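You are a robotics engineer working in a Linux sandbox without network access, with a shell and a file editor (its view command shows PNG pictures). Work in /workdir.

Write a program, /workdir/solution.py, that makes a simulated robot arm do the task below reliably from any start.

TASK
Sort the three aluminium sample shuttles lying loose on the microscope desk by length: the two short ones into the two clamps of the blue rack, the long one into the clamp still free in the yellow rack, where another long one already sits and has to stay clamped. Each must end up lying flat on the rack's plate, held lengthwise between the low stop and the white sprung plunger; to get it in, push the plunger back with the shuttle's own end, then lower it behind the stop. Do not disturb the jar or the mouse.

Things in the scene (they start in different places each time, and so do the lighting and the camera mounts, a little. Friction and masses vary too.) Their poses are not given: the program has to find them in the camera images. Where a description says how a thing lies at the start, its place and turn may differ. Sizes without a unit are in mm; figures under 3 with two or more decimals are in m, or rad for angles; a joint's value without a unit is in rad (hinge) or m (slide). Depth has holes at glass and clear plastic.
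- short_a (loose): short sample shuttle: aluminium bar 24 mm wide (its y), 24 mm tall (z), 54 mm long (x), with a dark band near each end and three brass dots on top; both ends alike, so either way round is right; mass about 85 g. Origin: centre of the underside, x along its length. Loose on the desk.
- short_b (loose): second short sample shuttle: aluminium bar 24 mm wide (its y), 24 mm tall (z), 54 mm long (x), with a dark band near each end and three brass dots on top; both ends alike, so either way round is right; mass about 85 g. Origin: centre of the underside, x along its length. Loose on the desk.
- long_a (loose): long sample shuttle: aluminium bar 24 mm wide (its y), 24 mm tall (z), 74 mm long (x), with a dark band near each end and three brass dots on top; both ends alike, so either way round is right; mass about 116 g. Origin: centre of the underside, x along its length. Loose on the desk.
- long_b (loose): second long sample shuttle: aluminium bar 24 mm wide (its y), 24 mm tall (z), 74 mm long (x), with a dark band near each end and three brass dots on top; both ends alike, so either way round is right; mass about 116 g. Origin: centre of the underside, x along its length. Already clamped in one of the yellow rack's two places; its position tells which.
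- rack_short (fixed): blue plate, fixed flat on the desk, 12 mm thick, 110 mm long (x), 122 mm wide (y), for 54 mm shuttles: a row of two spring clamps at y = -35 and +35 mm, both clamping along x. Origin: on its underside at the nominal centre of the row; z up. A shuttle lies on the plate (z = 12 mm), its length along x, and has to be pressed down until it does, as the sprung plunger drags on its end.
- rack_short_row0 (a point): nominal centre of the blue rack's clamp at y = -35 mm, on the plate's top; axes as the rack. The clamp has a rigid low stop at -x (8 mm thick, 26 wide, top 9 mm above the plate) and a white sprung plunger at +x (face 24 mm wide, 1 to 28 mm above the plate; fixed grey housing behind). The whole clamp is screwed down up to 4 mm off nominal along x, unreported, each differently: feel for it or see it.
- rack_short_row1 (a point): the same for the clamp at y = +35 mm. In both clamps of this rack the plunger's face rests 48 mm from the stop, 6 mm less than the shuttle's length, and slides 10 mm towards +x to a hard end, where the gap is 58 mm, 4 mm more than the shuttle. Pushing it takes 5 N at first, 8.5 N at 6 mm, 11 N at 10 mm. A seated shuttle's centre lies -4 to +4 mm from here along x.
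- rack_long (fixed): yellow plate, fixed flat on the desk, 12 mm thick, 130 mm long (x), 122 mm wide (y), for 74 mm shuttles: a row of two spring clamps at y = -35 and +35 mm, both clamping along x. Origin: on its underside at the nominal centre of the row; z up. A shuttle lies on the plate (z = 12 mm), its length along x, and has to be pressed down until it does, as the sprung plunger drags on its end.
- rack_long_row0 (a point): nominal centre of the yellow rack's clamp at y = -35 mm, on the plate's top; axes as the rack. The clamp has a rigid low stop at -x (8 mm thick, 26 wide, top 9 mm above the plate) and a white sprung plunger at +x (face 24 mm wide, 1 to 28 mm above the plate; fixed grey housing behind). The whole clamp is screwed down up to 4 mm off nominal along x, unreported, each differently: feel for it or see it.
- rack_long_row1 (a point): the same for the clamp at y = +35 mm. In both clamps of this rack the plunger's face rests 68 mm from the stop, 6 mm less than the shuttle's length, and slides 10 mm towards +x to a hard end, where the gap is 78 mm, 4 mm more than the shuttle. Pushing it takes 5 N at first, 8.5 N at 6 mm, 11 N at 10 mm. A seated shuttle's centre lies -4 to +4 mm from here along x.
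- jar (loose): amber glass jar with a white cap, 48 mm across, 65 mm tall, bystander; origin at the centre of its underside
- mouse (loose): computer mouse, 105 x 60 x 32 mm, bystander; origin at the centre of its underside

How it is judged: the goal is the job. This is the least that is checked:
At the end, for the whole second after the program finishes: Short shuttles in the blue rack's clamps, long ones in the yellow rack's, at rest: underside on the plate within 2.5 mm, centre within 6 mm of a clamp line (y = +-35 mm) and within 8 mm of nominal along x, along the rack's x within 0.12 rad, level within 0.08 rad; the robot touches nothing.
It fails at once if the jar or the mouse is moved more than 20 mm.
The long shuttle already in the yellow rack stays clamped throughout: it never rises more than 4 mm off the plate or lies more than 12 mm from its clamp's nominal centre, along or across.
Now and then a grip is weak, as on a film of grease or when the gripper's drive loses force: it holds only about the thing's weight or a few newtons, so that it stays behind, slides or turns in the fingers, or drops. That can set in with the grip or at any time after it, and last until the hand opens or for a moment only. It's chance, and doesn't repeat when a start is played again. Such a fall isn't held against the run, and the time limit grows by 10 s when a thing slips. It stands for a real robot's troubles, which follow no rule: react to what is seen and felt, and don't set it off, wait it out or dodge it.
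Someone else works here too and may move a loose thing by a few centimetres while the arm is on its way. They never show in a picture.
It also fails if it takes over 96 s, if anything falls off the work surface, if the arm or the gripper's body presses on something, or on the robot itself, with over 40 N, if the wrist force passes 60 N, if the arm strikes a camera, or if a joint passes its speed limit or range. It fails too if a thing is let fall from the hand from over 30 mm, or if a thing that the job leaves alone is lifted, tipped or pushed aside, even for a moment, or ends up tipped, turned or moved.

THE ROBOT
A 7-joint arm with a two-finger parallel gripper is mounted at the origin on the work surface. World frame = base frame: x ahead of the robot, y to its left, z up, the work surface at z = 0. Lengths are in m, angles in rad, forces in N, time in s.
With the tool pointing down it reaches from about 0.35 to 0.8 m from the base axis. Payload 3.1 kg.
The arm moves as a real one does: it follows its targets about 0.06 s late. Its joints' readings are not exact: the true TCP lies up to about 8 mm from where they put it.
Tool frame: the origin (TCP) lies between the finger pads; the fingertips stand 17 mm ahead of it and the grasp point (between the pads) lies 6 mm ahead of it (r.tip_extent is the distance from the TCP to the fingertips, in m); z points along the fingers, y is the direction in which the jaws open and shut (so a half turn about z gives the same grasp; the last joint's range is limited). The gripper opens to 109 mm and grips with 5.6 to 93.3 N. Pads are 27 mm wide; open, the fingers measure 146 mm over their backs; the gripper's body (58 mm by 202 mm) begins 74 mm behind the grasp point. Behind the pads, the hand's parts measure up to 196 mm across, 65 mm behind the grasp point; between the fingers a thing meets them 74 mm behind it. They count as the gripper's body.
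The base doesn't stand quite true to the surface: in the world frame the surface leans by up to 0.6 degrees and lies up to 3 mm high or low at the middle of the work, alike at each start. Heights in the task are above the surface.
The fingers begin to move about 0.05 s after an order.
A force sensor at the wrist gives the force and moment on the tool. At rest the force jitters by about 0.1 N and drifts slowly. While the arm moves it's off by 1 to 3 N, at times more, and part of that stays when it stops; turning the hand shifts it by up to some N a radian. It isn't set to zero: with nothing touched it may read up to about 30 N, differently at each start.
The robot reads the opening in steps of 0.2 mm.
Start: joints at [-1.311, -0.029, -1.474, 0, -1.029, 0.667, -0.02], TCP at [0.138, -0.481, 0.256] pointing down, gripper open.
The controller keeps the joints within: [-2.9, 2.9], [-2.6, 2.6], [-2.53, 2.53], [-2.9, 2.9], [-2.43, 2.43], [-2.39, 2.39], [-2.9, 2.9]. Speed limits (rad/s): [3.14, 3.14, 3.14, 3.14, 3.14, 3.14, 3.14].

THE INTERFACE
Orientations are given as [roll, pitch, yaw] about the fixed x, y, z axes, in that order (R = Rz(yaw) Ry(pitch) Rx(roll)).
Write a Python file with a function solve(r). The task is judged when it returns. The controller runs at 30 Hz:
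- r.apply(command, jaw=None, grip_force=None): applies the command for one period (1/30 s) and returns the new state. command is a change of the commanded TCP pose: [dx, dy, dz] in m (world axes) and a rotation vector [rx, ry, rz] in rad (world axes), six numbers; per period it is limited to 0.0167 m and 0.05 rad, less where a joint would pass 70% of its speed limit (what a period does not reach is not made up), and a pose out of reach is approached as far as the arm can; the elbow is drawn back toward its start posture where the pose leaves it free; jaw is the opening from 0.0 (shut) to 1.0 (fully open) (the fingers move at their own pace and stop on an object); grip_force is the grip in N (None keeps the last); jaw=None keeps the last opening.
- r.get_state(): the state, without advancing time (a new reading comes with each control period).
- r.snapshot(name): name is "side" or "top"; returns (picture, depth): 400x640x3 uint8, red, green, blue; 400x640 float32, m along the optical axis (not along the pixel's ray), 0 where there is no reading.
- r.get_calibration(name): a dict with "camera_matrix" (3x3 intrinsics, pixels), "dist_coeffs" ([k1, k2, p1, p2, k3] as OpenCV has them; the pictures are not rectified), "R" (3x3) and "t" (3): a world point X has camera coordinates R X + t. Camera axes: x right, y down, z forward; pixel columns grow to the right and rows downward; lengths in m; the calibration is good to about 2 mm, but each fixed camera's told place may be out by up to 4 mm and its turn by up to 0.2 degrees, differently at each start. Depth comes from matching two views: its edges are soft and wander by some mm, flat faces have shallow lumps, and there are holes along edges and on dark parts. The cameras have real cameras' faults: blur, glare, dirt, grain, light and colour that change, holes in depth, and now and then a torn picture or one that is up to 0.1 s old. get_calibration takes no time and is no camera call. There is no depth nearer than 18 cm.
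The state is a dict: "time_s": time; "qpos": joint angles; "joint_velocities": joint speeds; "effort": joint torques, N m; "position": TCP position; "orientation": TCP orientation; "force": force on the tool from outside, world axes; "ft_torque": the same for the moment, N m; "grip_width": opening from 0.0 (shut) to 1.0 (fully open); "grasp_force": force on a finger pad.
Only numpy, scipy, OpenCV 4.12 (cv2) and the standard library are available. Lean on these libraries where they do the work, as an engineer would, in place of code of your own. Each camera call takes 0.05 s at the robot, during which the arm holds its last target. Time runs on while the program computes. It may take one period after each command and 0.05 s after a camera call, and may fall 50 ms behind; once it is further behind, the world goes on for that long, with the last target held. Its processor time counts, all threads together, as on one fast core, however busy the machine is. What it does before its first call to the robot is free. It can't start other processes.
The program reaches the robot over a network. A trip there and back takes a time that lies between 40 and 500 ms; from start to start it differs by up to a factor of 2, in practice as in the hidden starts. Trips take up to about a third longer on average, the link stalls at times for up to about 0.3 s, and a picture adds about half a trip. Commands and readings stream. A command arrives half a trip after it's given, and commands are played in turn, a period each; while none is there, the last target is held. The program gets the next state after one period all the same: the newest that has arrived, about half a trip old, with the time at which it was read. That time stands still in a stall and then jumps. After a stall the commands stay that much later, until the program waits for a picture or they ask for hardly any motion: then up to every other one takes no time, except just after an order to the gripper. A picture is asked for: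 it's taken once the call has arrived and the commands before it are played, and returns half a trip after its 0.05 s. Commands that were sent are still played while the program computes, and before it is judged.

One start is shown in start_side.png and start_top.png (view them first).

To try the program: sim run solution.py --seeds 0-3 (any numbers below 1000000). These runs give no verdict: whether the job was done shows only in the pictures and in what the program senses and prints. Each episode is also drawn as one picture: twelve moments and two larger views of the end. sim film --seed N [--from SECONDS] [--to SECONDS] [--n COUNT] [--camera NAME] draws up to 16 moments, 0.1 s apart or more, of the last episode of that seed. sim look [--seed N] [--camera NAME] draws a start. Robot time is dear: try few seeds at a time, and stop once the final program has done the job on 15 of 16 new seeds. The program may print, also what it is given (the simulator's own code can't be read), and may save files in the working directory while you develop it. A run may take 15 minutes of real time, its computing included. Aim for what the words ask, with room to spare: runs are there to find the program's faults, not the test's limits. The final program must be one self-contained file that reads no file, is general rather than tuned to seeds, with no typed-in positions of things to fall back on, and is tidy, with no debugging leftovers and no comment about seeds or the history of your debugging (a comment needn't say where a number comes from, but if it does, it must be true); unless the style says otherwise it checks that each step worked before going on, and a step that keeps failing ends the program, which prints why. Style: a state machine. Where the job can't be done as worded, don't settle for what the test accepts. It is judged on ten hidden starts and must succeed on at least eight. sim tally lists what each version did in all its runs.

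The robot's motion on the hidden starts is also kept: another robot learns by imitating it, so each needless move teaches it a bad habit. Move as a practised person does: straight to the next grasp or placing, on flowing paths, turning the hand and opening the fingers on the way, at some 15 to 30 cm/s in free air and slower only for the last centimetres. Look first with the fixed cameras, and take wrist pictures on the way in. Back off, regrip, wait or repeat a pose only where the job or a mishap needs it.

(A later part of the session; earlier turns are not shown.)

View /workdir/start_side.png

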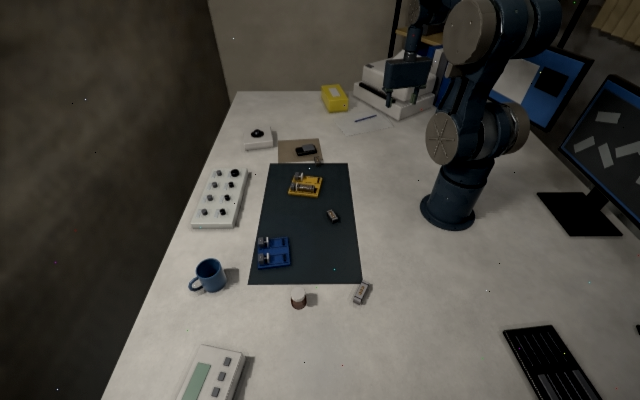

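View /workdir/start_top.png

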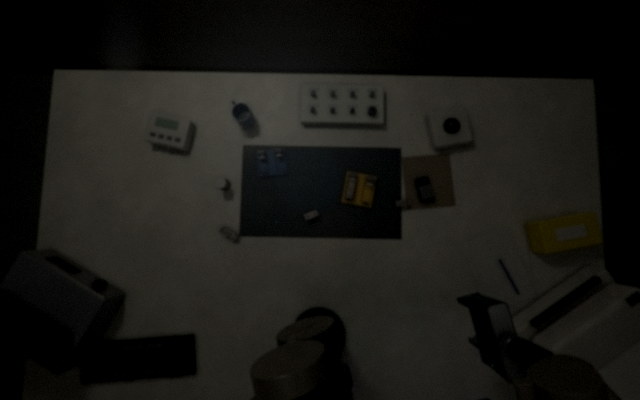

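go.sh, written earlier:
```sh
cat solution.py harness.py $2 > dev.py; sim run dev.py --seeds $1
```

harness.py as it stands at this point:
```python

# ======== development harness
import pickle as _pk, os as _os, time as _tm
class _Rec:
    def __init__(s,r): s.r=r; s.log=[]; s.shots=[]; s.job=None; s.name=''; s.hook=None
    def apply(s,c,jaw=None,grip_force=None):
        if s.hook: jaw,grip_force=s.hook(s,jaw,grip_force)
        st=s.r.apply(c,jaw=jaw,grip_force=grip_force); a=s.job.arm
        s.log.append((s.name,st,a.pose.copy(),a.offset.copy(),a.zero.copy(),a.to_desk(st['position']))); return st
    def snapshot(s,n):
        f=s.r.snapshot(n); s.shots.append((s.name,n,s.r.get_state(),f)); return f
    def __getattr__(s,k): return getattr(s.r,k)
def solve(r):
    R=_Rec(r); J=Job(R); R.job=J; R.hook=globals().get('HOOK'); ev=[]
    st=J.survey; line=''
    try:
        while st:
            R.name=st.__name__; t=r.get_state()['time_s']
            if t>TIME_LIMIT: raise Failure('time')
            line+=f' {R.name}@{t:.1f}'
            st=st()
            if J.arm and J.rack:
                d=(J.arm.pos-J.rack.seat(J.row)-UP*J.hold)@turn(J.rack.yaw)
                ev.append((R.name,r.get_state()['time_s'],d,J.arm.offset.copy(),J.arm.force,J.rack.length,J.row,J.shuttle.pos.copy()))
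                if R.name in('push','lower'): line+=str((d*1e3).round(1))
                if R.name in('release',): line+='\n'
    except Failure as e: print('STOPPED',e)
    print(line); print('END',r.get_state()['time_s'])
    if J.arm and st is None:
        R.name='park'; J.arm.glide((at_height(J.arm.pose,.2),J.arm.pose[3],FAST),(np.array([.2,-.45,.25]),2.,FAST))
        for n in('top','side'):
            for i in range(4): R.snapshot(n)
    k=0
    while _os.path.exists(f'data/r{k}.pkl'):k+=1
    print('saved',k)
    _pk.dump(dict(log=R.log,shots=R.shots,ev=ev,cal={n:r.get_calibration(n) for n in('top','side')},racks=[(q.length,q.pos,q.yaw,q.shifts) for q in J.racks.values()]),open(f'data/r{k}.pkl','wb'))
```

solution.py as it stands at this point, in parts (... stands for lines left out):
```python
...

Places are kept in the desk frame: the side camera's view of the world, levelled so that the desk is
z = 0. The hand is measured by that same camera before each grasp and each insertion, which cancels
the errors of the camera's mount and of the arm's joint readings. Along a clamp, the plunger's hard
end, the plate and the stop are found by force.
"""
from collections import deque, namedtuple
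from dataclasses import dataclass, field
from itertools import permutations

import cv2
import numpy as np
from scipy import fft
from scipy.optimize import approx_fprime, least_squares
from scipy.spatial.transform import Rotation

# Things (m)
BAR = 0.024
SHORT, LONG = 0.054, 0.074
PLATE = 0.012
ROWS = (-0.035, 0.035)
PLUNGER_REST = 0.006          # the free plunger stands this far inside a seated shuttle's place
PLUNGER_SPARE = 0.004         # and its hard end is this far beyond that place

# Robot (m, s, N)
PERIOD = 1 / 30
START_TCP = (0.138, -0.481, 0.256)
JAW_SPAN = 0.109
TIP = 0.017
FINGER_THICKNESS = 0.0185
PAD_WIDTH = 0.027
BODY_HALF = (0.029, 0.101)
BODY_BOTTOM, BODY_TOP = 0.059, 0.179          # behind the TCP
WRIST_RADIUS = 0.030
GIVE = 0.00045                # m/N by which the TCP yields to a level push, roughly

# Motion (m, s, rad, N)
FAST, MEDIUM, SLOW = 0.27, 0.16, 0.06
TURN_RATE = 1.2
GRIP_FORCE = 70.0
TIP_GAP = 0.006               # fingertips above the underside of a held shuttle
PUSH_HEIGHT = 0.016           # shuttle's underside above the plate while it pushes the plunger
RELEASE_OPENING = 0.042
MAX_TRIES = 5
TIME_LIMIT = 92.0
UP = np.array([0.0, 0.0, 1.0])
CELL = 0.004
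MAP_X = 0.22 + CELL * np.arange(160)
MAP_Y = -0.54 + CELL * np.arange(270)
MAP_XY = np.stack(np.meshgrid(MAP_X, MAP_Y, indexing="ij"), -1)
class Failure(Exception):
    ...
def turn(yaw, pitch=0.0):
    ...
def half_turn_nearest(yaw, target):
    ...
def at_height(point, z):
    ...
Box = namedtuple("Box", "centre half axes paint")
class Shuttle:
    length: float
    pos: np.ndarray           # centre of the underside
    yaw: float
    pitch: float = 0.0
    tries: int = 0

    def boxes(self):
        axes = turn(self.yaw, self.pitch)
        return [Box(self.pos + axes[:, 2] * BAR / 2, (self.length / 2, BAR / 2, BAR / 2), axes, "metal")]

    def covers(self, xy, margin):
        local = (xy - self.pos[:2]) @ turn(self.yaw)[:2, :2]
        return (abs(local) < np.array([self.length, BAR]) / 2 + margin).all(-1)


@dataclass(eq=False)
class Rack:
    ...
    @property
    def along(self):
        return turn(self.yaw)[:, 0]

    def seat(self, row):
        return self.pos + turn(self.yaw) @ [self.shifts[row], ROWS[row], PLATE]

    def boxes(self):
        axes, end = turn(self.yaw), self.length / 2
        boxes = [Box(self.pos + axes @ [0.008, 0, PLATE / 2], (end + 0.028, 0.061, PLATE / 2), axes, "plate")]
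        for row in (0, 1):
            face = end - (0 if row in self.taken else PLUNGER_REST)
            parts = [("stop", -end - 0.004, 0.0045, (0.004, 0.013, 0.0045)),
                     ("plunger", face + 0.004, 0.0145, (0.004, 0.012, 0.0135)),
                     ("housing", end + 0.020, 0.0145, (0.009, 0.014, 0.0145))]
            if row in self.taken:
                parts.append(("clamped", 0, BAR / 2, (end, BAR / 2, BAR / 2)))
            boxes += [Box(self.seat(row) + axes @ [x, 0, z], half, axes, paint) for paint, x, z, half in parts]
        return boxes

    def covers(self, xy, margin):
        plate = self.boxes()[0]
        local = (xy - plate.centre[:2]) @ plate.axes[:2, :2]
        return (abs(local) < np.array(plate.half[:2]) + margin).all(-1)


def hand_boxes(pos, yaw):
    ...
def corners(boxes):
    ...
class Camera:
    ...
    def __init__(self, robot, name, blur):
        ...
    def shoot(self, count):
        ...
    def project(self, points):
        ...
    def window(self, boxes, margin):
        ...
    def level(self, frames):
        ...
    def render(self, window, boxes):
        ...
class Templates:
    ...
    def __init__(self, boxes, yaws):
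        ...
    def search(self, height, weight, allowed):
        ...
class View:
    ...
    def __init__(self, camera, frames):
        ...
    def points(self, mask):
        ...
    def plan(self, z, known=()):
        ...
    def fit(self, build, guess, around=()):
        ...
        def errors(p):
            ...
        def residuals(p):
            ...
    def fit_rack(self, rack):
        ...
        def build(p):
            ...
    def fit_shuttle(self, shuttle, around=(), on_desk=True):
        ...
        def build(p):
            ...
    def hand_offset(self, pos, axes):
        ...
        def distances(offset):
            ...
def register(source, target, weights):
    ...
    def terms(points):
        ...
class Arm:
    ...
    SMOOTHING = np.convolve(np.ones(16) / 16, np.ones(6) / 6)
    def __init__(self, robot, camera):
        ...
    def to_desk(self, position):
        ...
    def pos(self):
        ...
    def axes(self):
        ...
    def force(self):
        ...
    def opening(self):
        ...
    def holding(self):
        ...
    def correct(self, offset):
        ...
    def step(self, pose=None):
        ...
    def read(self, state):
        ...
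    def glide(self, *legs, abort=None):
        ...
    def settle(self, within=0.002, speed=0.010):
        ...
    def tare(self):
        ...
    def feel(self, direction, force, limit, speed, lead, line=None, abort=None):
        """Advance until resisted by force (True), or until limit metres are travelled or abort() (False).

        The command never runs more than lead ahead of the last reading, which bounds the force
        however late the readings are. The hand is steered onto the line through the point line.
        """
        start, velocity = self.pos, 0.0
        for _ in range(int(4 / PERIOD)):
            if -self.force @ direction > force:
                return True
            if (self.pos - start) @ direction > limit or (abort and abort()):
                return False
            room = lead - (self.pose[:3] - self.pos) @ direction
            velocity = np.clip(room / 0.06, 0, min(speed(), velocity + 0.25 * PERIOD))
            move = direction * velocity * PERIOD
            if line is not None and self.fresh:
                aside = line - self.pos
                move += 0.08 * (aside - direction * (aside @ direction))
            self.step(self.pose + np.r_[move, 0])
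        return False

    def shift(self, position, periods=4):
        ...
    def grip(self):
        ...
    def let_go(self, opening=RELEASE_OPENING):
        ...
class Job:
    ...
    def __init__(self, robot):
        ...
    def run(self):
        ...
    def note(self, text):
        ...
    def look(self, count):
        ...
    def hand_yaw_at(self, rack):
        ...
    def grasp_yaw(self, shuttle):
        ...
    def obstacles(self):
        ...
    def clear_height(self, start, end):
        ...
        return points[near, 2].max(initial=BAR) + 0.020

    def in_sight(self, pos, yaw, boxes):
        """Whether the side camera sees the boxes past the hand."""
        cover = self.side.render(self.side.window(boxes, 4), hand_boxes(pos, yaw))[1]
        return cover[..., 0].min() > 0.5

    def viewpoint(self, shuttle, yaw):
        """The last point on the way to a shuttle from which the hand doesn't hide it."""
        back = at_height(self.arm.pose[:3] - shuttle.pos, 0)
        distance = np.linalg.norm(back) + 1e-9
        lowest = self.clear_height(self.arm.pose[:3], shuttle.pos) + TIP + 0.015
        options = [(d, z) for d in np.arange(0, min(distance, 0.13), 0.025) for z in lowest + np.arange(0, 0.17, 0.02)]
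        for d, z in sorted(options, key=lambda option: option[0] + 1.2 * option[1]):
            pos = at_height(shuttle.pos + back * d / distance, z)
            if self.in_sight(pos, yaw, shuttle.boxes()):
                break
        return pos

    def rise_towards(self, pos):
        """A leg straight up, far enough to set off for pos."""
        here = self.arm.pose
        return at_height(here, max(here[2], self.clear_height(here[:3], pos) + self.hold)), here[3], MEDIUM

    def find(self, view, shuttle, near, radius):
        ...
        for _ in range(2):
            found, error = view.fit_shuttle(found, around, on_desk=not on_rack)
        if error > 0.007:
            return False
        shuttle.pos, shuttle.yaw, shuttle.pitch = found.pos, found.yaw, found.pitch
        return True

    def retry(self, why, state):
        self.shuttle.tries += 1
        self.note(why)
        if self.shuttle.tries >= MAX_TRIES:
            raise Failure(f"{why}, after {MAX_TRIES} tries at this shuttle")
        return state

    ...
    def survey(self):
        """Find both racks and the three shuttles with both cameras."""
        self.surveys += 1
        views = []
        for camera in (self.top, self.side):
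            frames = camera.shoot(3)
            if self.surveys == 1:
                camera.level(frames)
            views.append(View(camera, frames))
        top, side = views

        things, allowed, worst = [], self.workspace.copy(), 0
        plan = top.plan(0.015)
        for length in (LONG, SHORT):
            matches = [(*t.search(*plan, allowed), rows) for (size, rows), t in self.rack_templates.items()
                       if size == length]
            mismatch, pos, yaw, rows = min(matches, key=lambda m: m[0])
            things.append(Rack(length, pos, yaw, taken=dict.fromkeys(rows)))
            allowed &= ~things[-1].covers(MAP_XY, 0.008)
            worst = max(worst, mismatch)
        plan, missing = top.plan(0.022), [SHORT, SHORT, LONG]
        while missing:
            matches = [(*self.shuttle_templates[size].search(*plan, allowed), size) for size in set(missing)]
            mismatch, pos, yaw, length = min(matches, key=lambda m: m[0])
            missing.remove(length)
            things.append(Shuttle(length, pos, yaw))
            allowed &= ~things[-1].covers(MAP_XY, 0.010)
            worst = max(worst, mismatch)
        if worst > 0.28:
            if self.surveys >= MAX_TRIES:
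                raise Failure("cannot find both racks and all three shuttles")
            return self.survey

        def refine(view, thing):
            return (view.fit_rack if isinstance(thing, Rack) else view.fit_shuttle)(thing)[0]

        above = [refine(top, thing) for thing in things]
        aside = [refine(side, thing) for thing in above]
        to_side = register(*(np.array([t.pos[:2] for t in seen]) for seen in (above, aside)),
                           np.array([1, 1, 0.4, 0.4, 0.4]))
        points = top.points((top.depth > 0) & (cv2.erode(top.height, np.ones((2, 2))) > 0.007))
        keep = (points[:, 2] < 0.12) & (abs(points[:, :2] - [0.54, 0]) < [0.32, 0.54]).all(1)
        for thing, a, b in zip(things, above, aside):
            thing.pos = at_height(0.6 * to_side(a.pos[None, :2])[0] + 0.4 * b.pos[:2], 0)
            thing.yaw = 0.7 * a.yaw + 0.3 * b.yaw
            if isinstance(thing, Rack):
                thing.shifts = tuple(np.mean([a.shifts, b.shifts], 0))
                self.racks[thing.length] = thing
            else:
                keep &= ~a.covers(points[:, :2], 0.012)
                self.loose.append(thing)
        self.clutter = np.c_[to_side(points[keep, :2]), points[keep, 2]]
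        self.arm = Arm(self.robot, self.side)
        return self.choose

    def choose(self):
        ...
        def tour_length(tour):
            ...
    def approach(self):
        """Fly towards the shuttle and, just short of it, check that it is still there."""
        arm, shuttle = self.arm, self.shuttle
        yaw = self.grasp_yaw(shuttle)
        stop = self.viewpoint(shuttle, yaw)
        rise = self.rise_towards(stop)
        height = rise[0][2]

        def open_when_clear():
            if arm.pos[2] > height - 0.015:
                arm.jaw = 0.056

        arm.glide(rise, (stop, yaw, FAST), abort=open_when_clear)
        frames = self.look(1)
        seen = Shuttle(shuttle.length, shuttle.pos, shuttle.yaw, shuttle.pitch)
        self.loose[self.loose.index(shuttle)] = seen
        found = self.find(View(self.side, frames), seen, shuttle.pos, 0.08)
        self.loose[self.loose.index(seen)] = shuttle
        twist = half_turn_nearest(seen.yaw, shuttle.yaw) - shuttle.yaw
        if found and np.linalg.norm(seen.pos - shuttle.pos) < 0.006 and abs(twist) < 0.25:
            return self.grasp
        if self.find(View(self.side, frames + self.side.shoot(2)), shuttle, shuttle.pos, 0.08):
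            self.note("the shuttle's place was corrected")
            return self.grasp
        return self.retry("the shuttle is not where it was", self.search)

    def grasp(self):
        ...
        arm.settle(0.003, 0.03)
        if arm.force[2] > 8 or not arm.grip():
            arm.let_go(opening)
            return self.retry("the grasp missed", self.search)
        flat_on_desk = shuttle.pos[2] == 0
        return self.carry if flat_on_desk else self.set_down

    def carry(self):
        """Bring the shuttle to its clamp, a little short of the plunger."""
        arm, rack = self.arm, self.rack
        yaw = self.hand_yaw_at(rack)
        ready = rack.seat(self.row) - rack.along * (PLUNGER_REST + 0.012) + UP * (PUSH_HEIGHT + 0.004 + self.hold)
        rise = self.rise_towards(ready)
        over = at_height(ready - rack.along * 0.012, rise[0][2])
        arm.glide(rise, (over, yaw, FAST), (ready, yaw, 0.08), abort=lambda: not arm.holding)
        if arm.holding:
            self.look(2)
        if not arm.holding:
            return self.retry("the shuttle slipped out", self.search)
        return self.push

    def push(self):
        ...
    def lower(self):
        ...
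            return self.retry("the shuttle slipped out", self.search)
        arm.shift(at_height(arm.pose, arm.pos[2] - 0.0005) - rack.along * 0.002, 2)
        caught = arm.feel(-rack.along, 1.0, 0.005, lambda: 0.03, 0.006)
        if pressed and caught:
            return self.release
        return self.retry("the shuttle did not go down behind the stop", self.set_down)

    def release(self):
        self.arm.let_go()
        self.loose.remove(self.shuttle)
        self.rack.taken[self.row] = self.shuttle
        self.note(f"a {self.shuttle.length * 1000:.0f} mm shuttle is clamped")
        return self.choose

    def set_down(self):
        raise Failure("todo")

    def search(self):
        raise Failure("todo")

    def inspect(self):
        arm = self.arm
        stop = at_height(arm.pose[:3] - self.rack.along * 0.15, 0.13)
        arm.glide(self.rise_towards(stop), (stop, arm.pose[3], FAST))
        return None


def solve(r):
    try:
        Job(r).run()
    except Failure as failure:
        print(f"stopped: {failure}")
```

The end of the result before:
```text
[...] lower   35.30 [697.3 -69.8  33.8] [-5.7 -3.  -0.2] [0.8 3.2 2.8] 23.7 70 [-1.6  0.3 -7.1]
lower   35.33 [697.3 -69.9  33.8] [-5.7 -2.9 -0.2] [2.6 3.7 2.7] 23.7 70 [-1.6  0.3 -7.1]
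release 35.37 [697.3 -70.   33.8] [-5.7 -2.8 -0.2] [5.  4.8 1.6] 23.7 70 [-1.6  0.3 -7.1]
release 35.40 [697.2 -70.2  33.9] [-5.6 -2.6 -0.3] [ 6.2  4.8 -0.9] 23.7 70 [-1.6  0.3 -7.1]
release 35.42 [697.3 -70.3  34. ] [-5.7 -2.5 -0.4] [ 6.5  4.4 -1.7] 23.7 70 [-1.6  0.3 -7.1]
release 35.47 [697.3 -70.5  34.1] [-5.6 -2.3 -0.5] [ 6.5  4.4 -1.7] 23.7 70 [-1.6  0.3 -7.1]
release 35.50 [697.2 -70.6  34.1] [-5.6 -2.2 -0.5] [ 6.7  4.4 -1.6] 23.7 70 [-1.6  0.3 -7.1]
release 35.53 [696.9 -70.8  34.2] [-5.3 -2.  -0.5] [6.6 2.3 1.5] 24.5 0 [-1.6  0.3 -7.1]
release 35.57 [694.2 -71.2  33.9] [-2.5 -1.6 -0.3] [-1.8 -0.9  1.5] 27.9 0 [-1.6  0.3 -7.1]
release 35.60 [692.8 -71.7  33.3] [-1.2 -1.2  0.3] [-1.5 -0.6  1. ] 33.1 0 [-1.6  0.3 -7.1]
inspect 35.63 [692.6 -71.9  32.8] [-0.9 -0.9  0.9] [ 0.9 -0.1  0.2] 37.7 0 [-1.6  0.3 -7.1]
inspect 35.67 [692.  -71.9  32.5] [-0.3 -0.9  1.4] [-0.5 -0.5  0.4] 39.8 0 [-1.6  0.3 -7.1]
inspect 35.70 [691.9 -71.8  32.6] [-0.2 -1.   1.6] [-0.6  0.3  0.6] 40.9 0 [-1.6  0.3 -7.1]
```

```bash
cd /workdir; python3 - <<'E'
s=open('solution.py').read()
def rep(a,b):
    global s
    assert a in s,a
    s=s.replace(a,b)
def between(a,b,new):
    global s
    i=s.index(a);j=s.index(b,i);s=s[:i]+new+s[j:]
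rep('GIVE = 0.00045 ','GIVE = 0.00072 ')
rep("from scipy.spatial.transform","from scipy.spatial import cKDTree\nfrom scipy.spatial.transform")
rep("from dataclasses import dataclass, field","from dataclasses import dataclass, field, replace")
rep("speed(), velocity","speed, velocity")
rep("PLUNGER_REST = 0.006 ","STOP_HEIGHT = 0.009\nPLUNGER_REST = 0.006 ")
between('    def boxes(self):\n        axes, end','        axes, end','    def boxes(self, without=None):\n        """The rack and the shuttles in it, except the one in row without."""\n')
rep("            if row in self.taken:\n","            if row in self.taken and row != without:\n")
between('    def viewpoint(','    def rise_towards','''    def viewpoint(self, target, yaw, boxes):
        """The last point on the way to target from which the hand doesn't hide the boxes."""
        back = at_height(self.arm.pose[:3] - target, 0)
        distance = np.linalg.norm(back) + 1e-9
        lowest = self.clear_height(self.arm.pose[:3], target) + TIP + 0.015
        options = [(d, z) for d in np.arange(0, min(distance, 0.13), 0.025) for z in lowest + np.arange(0, 0.17, 0.02)]
        for d, z in sorted(options, key=lambda option: option[0] + 1.2 * option[1]):
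            pos = at_height(target + back * d / distance, z)
            if self.in_sight(pos, yaw, boxes):
                break
        return pos

    def stand_back(self, regions):
        """Lift the empty hand and move it the least that shows the side camera each list of boxes."""
        arm = self.arm
        moves = [np.array([x, y, 0]) for x in np.arange(-0.24, 0.13, 0.04) for y in (0, -0.08, -0.16)]
        for move in sorted(moves, key=lambda m: np.linalg.norm(m) + 0.5 * max(m[0], 0)):
            stop = at_height(arm.pose[:3] + move, 0.14)
            if 0.35 < np.linalg.norm(stop[:2]) < 0.76 and all(self.in_sight(stop, arm.pose[3], r) for r in regions):
                arm.glide(self.rise_towards(stop), (stop, arm.pose[3], FAST))
                return
        self.park()

    def park(self):
        """Swing the arm out of both cameras' view of the work."""
        stop = np.array([0.30, -0.42, 0.24])
        self.arm.glide(self.rise_towards(stop), (stop, np.pi + np.arctan2(stop[1], stop[0]), FAST))

''')
between('    def find(','    def retry','''    def find(self, view, shuttle, radius):
        """The shuttle as seen within radius of its last known place, on the desk or on a rack, or None."""
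        known = [thing.boxes() for thing in [*self.racks.values(), *self.loose] if thing is not shuttle]
        allowed = self.workspace & (np.linalg.norm(MAP_XY - shuttle.pos[:2], axis=-1) < radius)
        mismatch, pos, yaw = self.shuttle_templates[shuttle.length].search(*view.plan(0.022, known), allowed)
        if mismatch > 0.40:
            return None
        found = Shuttle(shuttle.length, pos, yaw)
        around = [b for rack in self.racks.values() if rack.covers(pos[:2], 0.05) for b in rack.boxes()]
        on_rack = any(rack.covers(corners(found.boxes())[:, :2], -0.003).any() for rack in self.racks.values())
        if on_rack:
            sight = view.camera.eye - pos
            found.pos = pos + sight * PLATE / sight[2]
        for _ in range(2):
            found, error = view.fit_shuttle(found, around, on_desk=not on_rack)
        return found if error < 0.007 else None

    def seated(self, view, rack, row):
        """Whether the view shows a shuttle lying flat in that clamp."""
        around = replace(rack, taken={**rack.taken, row: None}).boxes(without=row)
        seen, error = view.fit_shuttle(Shuttle(rack.length, rack.seat(row), rack.yaw), around, on_desk=False)
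        off = (seen.pos - rack.seat(row)) @ turn(rack.yaw)
        print("SEAT", view.camera.name, rack.length, row, (off * 1e3).round(1), round(seen.yaw - rack.yaw, 3), round(seen.pitch, 3), round(error * 1e3, 1))
        return (error < 0.006 and (abs(off) < [0.008, 0.008, 0.005]).all()
                and abs(seen.yaw - rack.yaw) < 0.2 and abs(seen.pitch) < 0.15)

''')
rep("        self.arm = Arm(self.robot, self.side)\n","""        self.top.eye = self.top.eye + at_height(np.mean([t.pos - a.pos for t, a in zip(things, above)], 0), 0)
        self.arm = Arm(self.robot, self.side)
""")
rep("self.viewpoint(shuttle, yaw)","self.viewpoint(shuttle.pos, yaw, shuttle.boxes())")
between("        seen = Shuttle(shuttle.length, shuttle.pos","    def carry(",'''        seen = self.find(View(self.side, frames), shuttle, 0.08)
        if seen and seen.near(shuttle):
            return self.grasp
        seen = self.find(View(self.side, frames + self.side.shoot(2)), shuttle, 0.08)
        if not seen:
            return self.retry("the shuttle is not where it was", self.search)
        if not seen.near(shuttle):
            self.note("the shuttle has moved")
            print(seen, shuttle)
            shuttle.move_to(seen)
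        return self.grasp

    def grasp(self):
        """Come down on the shuttle with the fingers clear of its neighbours, and close."""
        arm, shuttle = self.arm, self.shuttle
        yaw = self.grasp_yaw(shuttle)
        points = (self.obstacles() - shuttle.pos) @ turn(yaw)
        points = points[abs(points[:, 1]) > BAR / 2 + 0.002]
        options = []
        for slide in (0, -0.012, 0.012, -0.02, 0.02):
            for opening in (0.056, 0.048, 0.040):
                reach = np.array([PAD_WIDTH / 2, opening / 2 + FINGER_THICKNESS]) + 0.003
                under = (abs(points[:, :2] - [slide, 0]) < reach).all(1)
                gap = max(TIP_GAP, points[under, 2].max(initial=0) + 0.003)
                options.append((gap + abs(slide) * 0.8 - opening * 0.1, slide, opening, min(gap, 0.016)))
        _, slide, opening, gap = min(options)
        arm.jaw, self.hold = opening, TIP + gap
        spot = shuttle.pos + turn(yaw)[:, 0] * slide
        down = spot + UP * self.hold
        arm.tare()
        if shuttle.on_desk and gap == TIP_GAP:
            arm.glide((spot + UP * (TIP + BAR + 0.020), yaw, MEDIUM), (down, yaw, SLOW))
            arm.settle(0.003, 0.03)
        else:
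            arm.glide((at_height(spot, self.clear_height(spot, spot) + TIP), yaw, MEDIUM))
            arm.settle()
            arm.feel(-UP, 6.0, arm.pos[2] - down[2] - 0.003, 0.03, 0.004, line=down)
            arm.shift(arm.pose[:3] + UP * 0.003 * (arm.force[2] > 6))
        if arm.pos[2] > down[2] + 0.012 or not arm.grip():
            arm.let_go(opening)
            return self.retry("the grasp missed", self.search)
        return self.carry if shuttle.on_desk and slide == 0 else self.set_down

''')
rep('''    def covers(self, xy, margin):
        local = (xy - self.pos''','''    @property
    def on_desk(self):
        return self.pos[2] == 0

    def near(self, other):
        twist = half_turn_nearest(self.yaw, other.yaw) - other.yaw
        return np.linalg.norm(self.pos - other.pos) < 0.006 and abs(twist) < 0.25

    def move_to(self, other):
        self.pos, self.yaw, self.pitch = other.pos, other.yaw, other.pitch

    def covers(self, xy, margin):
        local = (xy - self.pos''')
between("        arm.glide(rise, (over","    def release(",'''        if arm.glide(rise, (over, yaw, FAST), (ready, yaw, 0.08), abort=self.dropped):
            self.look(2)
        return self.retry("the shuttle slipped out", self.search) if self.dropped() else self.push

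    def push(self):
        """Press the plunger back to its hard end with the shuttle's end."""
        arm, rack = self.arm, self.rack
        arm.tare()
        end = rack.seat(self.row) + rack.along * PLUNGER_SPARE + UP * (PUSH_HEIGHT + self.hold)
        reached = arm.feel(rack.along, 14.0, (end - arm.pos) @ rack.along + 0.011, 0.035, 0.0145,
                           line=end, abort=lambda: self.dropped() or abs(arm.force[2]) > 15)
        if self.dropped():
            return self.retry("the shuttle slipped out", self.search)
        if not reached or (end - arm.pos) @ rack.along > 0.009:
            return self.retry("the plunger did not go back as it should", self.set_down)
        return self.lower

    def lower(self):
        """Press the shuttle down on the plate and ease it back until the stop takes the spring's load."""
        arm, rack = self.arm, self.rack
        across = turn(rack.yaw)[:, 1]
        line = arm.pos - rack.along * 0.0016
        line += across * ((rack.seat(self.row) - line) @ across)
        spring = 10.0
        arm.shift(arm.pose[:3] + rack.along * ((line - arm.pose[:3]) @ rack.along + spring * GIVE) - UP * 0.002, 6)

        def spring_lost():
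            return -arm.force @ rack.along < 4.5

        pressed = arm.feel(-UP, 12.0, arm.pos[2] - self.hold - PLATE + 0.005, 0.025, 0.0022, line=line,
                           abort=lambda: self.dropped() or spring_lost())
        if pressed:
            arm.shift(at_height(arm.pose, arm.pos[2] - 0.0005) - rack.along * 0.002, 2)
            if arm.feel(-rack.along, -1.5, 0.006, 0.035, 0.005):
                return self.release
        if self.dropped():
            return self.retry("the shuttle slipped out", self.search)
        if arm.pos[2] - self.hold > PLATE + STOP_HEIGHT / 2:
            return self.retry("the shuttle did not go down behind the stop", self.set_down)
        arm.let_go()
        return self.retry("the shuttle could not be felt in its seat", self.search)

''')
between("    def release(","def solve",'''    def release(self):
        self.arm.let_go()
        return self.record

    def record(self):
        self.loose.remove(self.shuttle)
        self.rack.taken[self.row] = self.shuttle
        self.note(f"a {self.shuttle.length * 1000:.0f} mm shuttle is clamped")
        return self.choose

    def set_down(self):
        """Put a badly held shuttle on the nearest free piece of desk, to take it afresh."""
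        arm, yaw = self.arm, self.arm.pose[3]
        spots = MAP_XY[self.workspace][::3]
        spots = spots[(abs(np.linalg.norm(spots, axis=1) - 0.54) < 0.14) & (abs(spots[:, 1]) < 0.35)]
        room = cKDTree(self.obstacles()[:, :2]).query(spots, distance_upper_bound=0.075)[0].clip(max=0.075)
        spot = at_height(spots[np.argmin(np.linalg.norm(spots - arm.pos[:2], axis=1) - 20 * room)], 0)
        hanging = 0.015                       # how far a turned shuttle may hang below its place in the hand
        height = max(arm.pos[2], self.clear_height(arm.pos, spot) + self.hold + hanging)
        unloaded = arm.pos + at_height(arm.force, 0).clip(-1, 1) * 0.006
        legs = [(unloaded, yaw, SLOW), (at_height(unloaded, height), yaw, MEDIUM), (spot + UP * height, yaw, FAST),
                (spot + UP * (self.hold + hanging + 0.008), yaw, MEDIUM)]
        if arm.glide(*legs, abort=self.dropped):
            arm.settle()
            arm.tare()
            arm.feel(-UP, 4.0, arm.pos[2] - TIP - 0.005, 0.03, 0.004)
            self.dropped()
            arm.let_go(0.056)
        return self.search

    def search(self):
        """Look for a shuttle that has left the hand: first nearby, then all over the desk."""
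        arm, shuttle = self.arm, self.shuttle
        if not arm.opening > BAR:
            arm.jaw = RELEASE_OPENING
        self.stand_back([[Box(at_height(shuttle.pos, 0.02), (0.06, 0.06, 0.02), np.eye(3), "region")]])
        view = View(self.side, self.look(4))
        if self.rack.covers(shuttle.pos[:2], 0) and self.seated(view, self.rack, self.row):
            return self.record
        seen = self.find(view, shuttle, 0.15)
        if not seen:
            self.park()
            seen = self.find(View(self.top, self.top.shoot(4)), shuttle, np.inf)
        if not seen:
            return self.retry("the shuttle is nowhere to be seen", self.search)
        shuttle.move_to(seen)
        print("FOUND", seen)
        return self.approach

    def inspect(self):
        """Stand back and check every shuttle that was put in."""
        self.stand_back([rack.boxes() for rack in self.racks.values()])
        frames = self.side.shoot(3)
        for rack in self.racks.values():
            for row, shuttle in rack.taken.items():
                if shuttle is None or self.seated(View(self.side, frames), rack, row):
                    continue
                frames += self.side.shoot(3)
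                if not self.seated(View(self.side, frames), rack, row):
                    del rack.taken[row]
                    self.loose.append(shuttle)
                    self.shuttle, self.rack, self.row = shuttle, rack, row
                    shuttle.move_to(Shuttle(rack.length, rack.seat(row), rack.yaw))
                    return self.retry("a shuttle does not lie right in its clamp", self.search)
        self.note("all shuttles are clamped")
        return None


''')
rep('''    def retry(''','''    def dropped(self):
        """Whether the jaws have lost the shuttle. While they have it, its place follows the hand's."""
        if self.arm.holding:
            self.shuttle.move_to(Shuttle(self.shuttle.length, self.arm.pos - UP * self.hold, self.arm.pose[3]))
        return not self.arm.holding

    def retry(''')
open('solution.py','w').write(s)
h=open('harness.py').read()
h=h.replace("""            for i in range(4): R.snapshot(n)
""","""            fr=[R.snapshot(n) for i in range(4)]
            if n=='top':
                v=View(J.top,fr)
                for q in J.racks.values():
                    q2=v.fit_rack(q)[0]
                    for row in q.taken: J.seated(v,q2,row)
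""")
open('harness.py','w').write(h)
E
bash go.sh 1-4
```

```text
seed 1: ran (54.46 s, 1.43 s of it while the program computed)
  peaks (forces smoothed over 0.04 s; joint_speed as a share of its limit): {'wrist_N': 26.72, 'joint_speed': 0.5}
  printed:
     12.6 s  a 74 mm shuttle is clamped
     18.6 s  the shuttle slipped out
    FOUND Shuttle(length=0.054, pos=array([0.53010199, 0.15156344, 0.        ]), yaw=np.float64(1.959510407634094), pitch=0, tries=0)
     25.4 s  the shuttle slipped out
    FOUND Shuttle(length=0.054, pos=array([0.52709975, 0.15085985, 0.        ]), yaw=np.float64(1.941867109444401), pitch=0, tries=0)
     36.8 s  a 54 mm shuttle is clamped
     47.3 s  a 54 mm shuttle is clamped
    SEAT side 0.074 0 [-0.8  3.1  1.4] -0.005 0.03 3.2
    SEAT side 0.054 1 [ 2.   0.9 -3.4] 0.072 -0.074 3.5
    SEAT side 0.054 0 [1.1 3.9 1.5] -0.167 0.143 4.7
     49.0 s  all shuttles are clamped
     survey@0.1 choose@1.5 approach@1.5 grasp@3.7 carry@5.8 push@9.6[ 7.2 -1.1 14.3] lower@10.7[ 2.8  0.8 -0.6] release@12.4
     record@12.6 choose@12.6 approach@12.6 grasp@15.0 carry@17.3 search@18.6 approach@20.5 grasp@21.9 carry@24.1 search@25.4 approach@27.3 grasp@28.8 carry@30.9 push@33.8[ 7.   1.4 14.4] lower@35.0[ 2.5 -1.2  1.3] release@36.6
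     record@36.8 choose@36.8 approach@36.8 grasp@39.2 carry@41.4 push@44.1[10.3  1.7 14.4] lower@45.4[ 5.8 -1.4 -0.5] release@47.1
     record@47.3 choose@47.3 inspect@47.3
    END 48.9833
    SEAT top 0.074 1 [ 2.8  1.6 -1.2] -0.032 -0.215 2.9
    SEAT top 0.074 0 [ 4.8  1.2 -0.1] -0.051 -0.297 3.9
    SEAT top 0.054 1 [1.7 1.2 3. ] -0.039 0.227 3.5
    SEAT top 0.054 0 [-3.1  1.   5.9] 0.002 0.118 3.2
    saved 3
seed 2: stopped at 62.37 s: the program stopped with an error, or used up its computing time (62.37 s, 1.34 s of it while the program computed)
  peaks (forces smoothed over 0.04 s; joint_speed as a share of its limit): {'wrist_N': 25.51, 'joint_speed': 0.4}; upsets: ['short_a was moved 19 mm at 2.9 s']
  printed:
    Traceback (most recent call last):
      File "/workdir/dev.py", line 968, in solve
        _pk.dump(dict(log=R.log,shots=R.shots,ev=ev,cal={n:r.get_calibration(n) for n in('top','side')},racks=[(q.length,q.pos,q.yaw,q.shifts) for q in J.racks.values()]),open(f'data/r{k}.pkl','wb'))
        ~~~~~~~~^^^^^^^^^^^^^^^^^^^^^^^^^^^^^^^^^^^^^^^^^^^^^^^^^^^^^^^^^^^^^^^^^^^^^^^^^^^^^^^^^^^^^^^^^^^^^^^^^^^^^^^^^^^^^^^^^^^^^^^^^^^^^^^^^^^^^^^^^^^^^^^^^^^^^^^^^^^^^^^^^^^^^^^^^^^^^^^^^^^^^^^
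    OSError: [Errno 27] File too large
      4.5 s  the shuttle has moved
    Shuttle(length=0.054, pos=array([ 0.42319238, -0.24642488,  0.        ]), yaw=np.float64(1.5999448942180845), pitch=0, tries=0) Shuttle(length=0.054, pos=array([ 0.40688352, -0.2411303 ,  0.        ]), yaw=np.float64(1.626487158362642), pitch=0.0, tries=0)
     13.0 s  a 54 mm shuttle is clamped
     24.8 s  a 54 mm shuttle is clamped
     31.0 s  the shuttle slipped out
    FOUND Shuttle(length=0.074, pos=array([0.54577538, 0.0355252 , 0.        ]), yaw=np.float64(0.8800898469575397), pitch=0, tries=0)
     41.0 s  the plunger did not go back as it should
    FOUND Shuttle(length=0.074, pos=array([ 0.58454482, -0.24144903,  0.        ]), yaw=np.float64(-0.07811395735761202), pitch=0, tries=0)
     56.0 s  a 74 mm shuttle is clamped
    SEAT side 0.074 0 [-0.8  5.1  1.4] 0.096 -0.095 4.3
    SEAT side 0.054 0 [-0.3  2.1 -1.2] -0.015 0.023 3.8
    SEAT side 0.054 1 [1.7 3.3 0.4] 0.022 -0.023 3.1
     58.0 s  all shuttles are clamped
     survey@0.0 choose@1.6 approach@1.6 grasp@4.5 carry@6.6 push@9.9[ 2.1 -0.6 14.3] lower@11.0[-2.5  0.3 -1.1] release@12.8
     record@13.0 choose@13.0 approach@13.0 grasp@15.7 carry@18.0 push@21.5[ 9.7 -0.6 14.4] lower@22.7[ 5.2  0.6 -1.4] release@24.6
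     record@24.8 choose@24.8 approach@24.8 grasp@27.4 carry@29.7 search@31.0 approach@33.1 grasp@34.4 carry@36.7 push@39.7[15.2  0.2 14.7] set_down@41.0 search@44.9 approach@47.1 grasp@48.5 carry@50.7 push@52.9[ 7.8  0.6 14.4] lower@54.1[ 3.4 -0.   0.8] release@55.8
     record@56.0 choose@56.0 inspect@56.0
    END 58.025
    SEAT top 0.074 1 [ 2.3 -0.8 -0.8] -0.028 -0.141 3.1
    SEAT top 0.074 0 [1.6 4.6 0.9] 0.001 -0.147 3.1
    SEAT top 0.054 0 [-3.4  1.7  2. ] 0.008 0.269 3.8
    SEAT top 0.054 1 [-4.5  1.5  0.7] 0.029 0.318 4.2
    saved 5
seed 3: ran (41.98 s, 1.32 s of it while the program computed)
  peaks (forces smoothed over 0.04 s; joint_speed as a share of its limit): {'wrist_N': 27.0, 'joint_speed': 0.3}; upsets: ['short_a was moved 25 mm at 7.4 s']
  printed:
     12.6 s  a 54 mm shuttle is clamped
     23.3 s  a 74 mm shuttle is clamped
     25.7 s  the shuttle has moved
    Shuttle(length=0.054, pos=array([0.54207614, 0.15140659, 0.        ]), yaw=np.float64(0.11599901890163729), pitch=0, tries=0) Shuttle(length=0.054, pos=array([0.55676851, 0.13196698, 0.        ]), yaw=np.float64(0.09079142739764938), pitch=0.0, tries=0)
     34.0 s  a 54 mm shuttle is clamped
    SEAT side 0.074 1 [-1.6  2.8 -0. ] -0.036 0.073 3.3
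    SEAT side 0.054 0 [-0.7  4.6  1.9] -0.002 0.044 4.0
    SEAT side 0.054 1 [4.  5.1 2.1] 0.069 -0.086 3.3
     35.9 s  all shuttles are clamped
     survey@0.1 choose@1.6 approach@1.6 grasp@4.1 carry@6.3 push@9.3[ 7.8  0.5 14.4] lower@10.4[ 3.2 -0.4 -1.1] release@12.4
     record@12.6 choose@12.6 approach@12.6 grasp@14.7 carry@17.1 push@20.4[ 4.1 -1.3 14.6] lower@21.4[-0.1  1.2  1.1] release@23.1
     record@23.3 choose@23.3 approach@23.3 grasp@25.7 carry@28.0 push@30.6[ 9.1 -0.  14.3] lower@31.8[ 4.5  0.3 -1. ] release@33.8
     record@34.0 choose@34.0 inspect@34.0
    END 35.8917
    SEAT top 0.074 0 [ 0.8 -2.2  0.5] 0.001 -0.026 3.0
    SEAT top 0.074 1 [ 0.9  4.8 -0.7] 0.015 0.037 3.4
    SEAT top 0.054 0 [-0.8  1.  -0.7] 0.043 -0.034 2.7
    SEAT top 0.054 1 [3.6 1.2 2. ] 0.024 -0.254 3.5
    saved 2
seed 4: stopped at 66.83 s: the program stopped with an error, or used up its computing time (66.83 s, 1.59 s of it while the program computed)
  peaks (forces smoothed over 0.04 s; joint_speed as a share of its limit): {'wrist_N': 25.4, 'joint_speed': 0.47}
  printed:
    Traceback (most recent call last):
      File "/workdir/dev.py", line 968, in solve
        _pk.dump(dict(log=R.log,shots=R.shots,ev=ev,cal={n:r.get_calibration(n) for n in('top','side')},racks=[(q.length,q.pos,q.yaw,q.shifts) for q in J.racks.values()]),open(f'data/r{k}.pkl','wb'))
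        ~~~~~~~~^^^^^^^^^^^^^^^^^^^^^^^^^^^^^^^^^^^^^^^^^^^^^^^^^^^^^^^^^^^^^^^^^^^^^^^^^^^^^^^^^^^^^^^^^^^^^^^^^^^^^^^^^^^^^^^^^^^^^^^^^^^^^^^^^^^^^^^^^^^^^^^^^^^^^^^^^^^^^^^^^^^^^^^^^^^^^^^^^^^^^^^
    OSError: [Errno 27] File too large
     12.2 s  a 74 mm shuttle is clamped
     22.7 s  a 54 mm shuttle is clamped
     33.3 s  a 54 mm shuttle is clamped
    SEAT side 0.074 0 [0.2 7.1 1. ] -0.065 0.021 4.6
    SEAT side 0.054 0 [2.5 2.6 1.2] 0.007 -0.041 4.0
    SEAT side 0.054 1 [4.4 3.6 1.9] 0.107 -0.192 2.8
    SEAT side 0.054 1 [5.1 3.8 1.9] 0.139 -0.227 2.6
     36.3 s  a shuttle does not lie right in its clamp
    SEAT side 0.054 1 [3.6 3.4 1.3] 0.107 -0.154 2.6
    FOUND Shuttle(length=0.054, pos=array([0.66149338, 0.22990149, 0.01368771]), yaw=np.float64(3.107530525595352), pitch=np.float64(0.16848988126116077), tries=0)
    FOUND Shuttle(length=0.054, pos=array([0.53381265, 0.23389177, 0.        ]), yaw=np.float64(3.031573282061328), pitch=0, tries=0)
     59.1 s  a 54 mm shuttle is clamped
    SEAT side 0.074 0 [0.2 7.8 0.9] -0.055 0.019 4.3
    SEAT side 0.054 0 [ 1.9  2.1 -0. ] -0.015 -0.009 4.1
    SEAT side 0.054 1 [3.9 2.8 1.6] 0.075 -0.149 2.8
     61.4 s  all shuttles are clamped
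     survey@0.1 choose@1.7 approach@1.7 grasp@4.3 carry@6.3 push@9.1[ 1.3  0.6 14.4] lower@10.1[-3.2 -0.5  1.9] release@11.9
     record@12.2 choose@12.2 approach@12.2 grasp@14.4 carry@16.7 push@19.3[11.9 -0.8 14.4] lower@20.6[7.5 0.7 0.9] release@22.4
     record@22.7 choose@22.7 approach@22.7 grasp@24.8 carry@27.0 push@30.1[ 4.9 -1.1 14.5] lower@31.2[ 0.6  1.  -0.2] release@33.0
     record@33.3 choose@33.3 inspect@33.3 search@36.3 approach@38.0 grasp@39.5 set_down@43.5 search@47.2 approach@49.7 grasp@51.1 carry@53.2 push@55.4[ 3.9 -1.3 14.3] lower@56.7[-0.6  1.1  1.8] release@58.9
     record@59.1 choose@59.1 inspect@59.1
    END 61.375
    SEAT top 0.074 1 [ 5.  -0.3  1.6] 0.028 -0.235 2.6
    SEAT top 0.074 0 [-0.7  3.8  0.4] -0.007 -0.019 3.3
    SEAT top 0.054 0 [3.7 1.  2. ] -0.015 -0.177 2.8
    SEAT top 0.054 1 [-4.8  3.1 -0.5] 0.065 0.348 3.8
    saved 4
seed 1 drawn, picture: /workdir/pics/film_20_1.png
seed 2 drawn, picture: /workdir/pics/film_20_2.png
seed 3 drawn, picture: /workdir/pics/film_20_3.png
seed 4 drawn, picture: /workdir/pics/film_20_4.png
4 run
```

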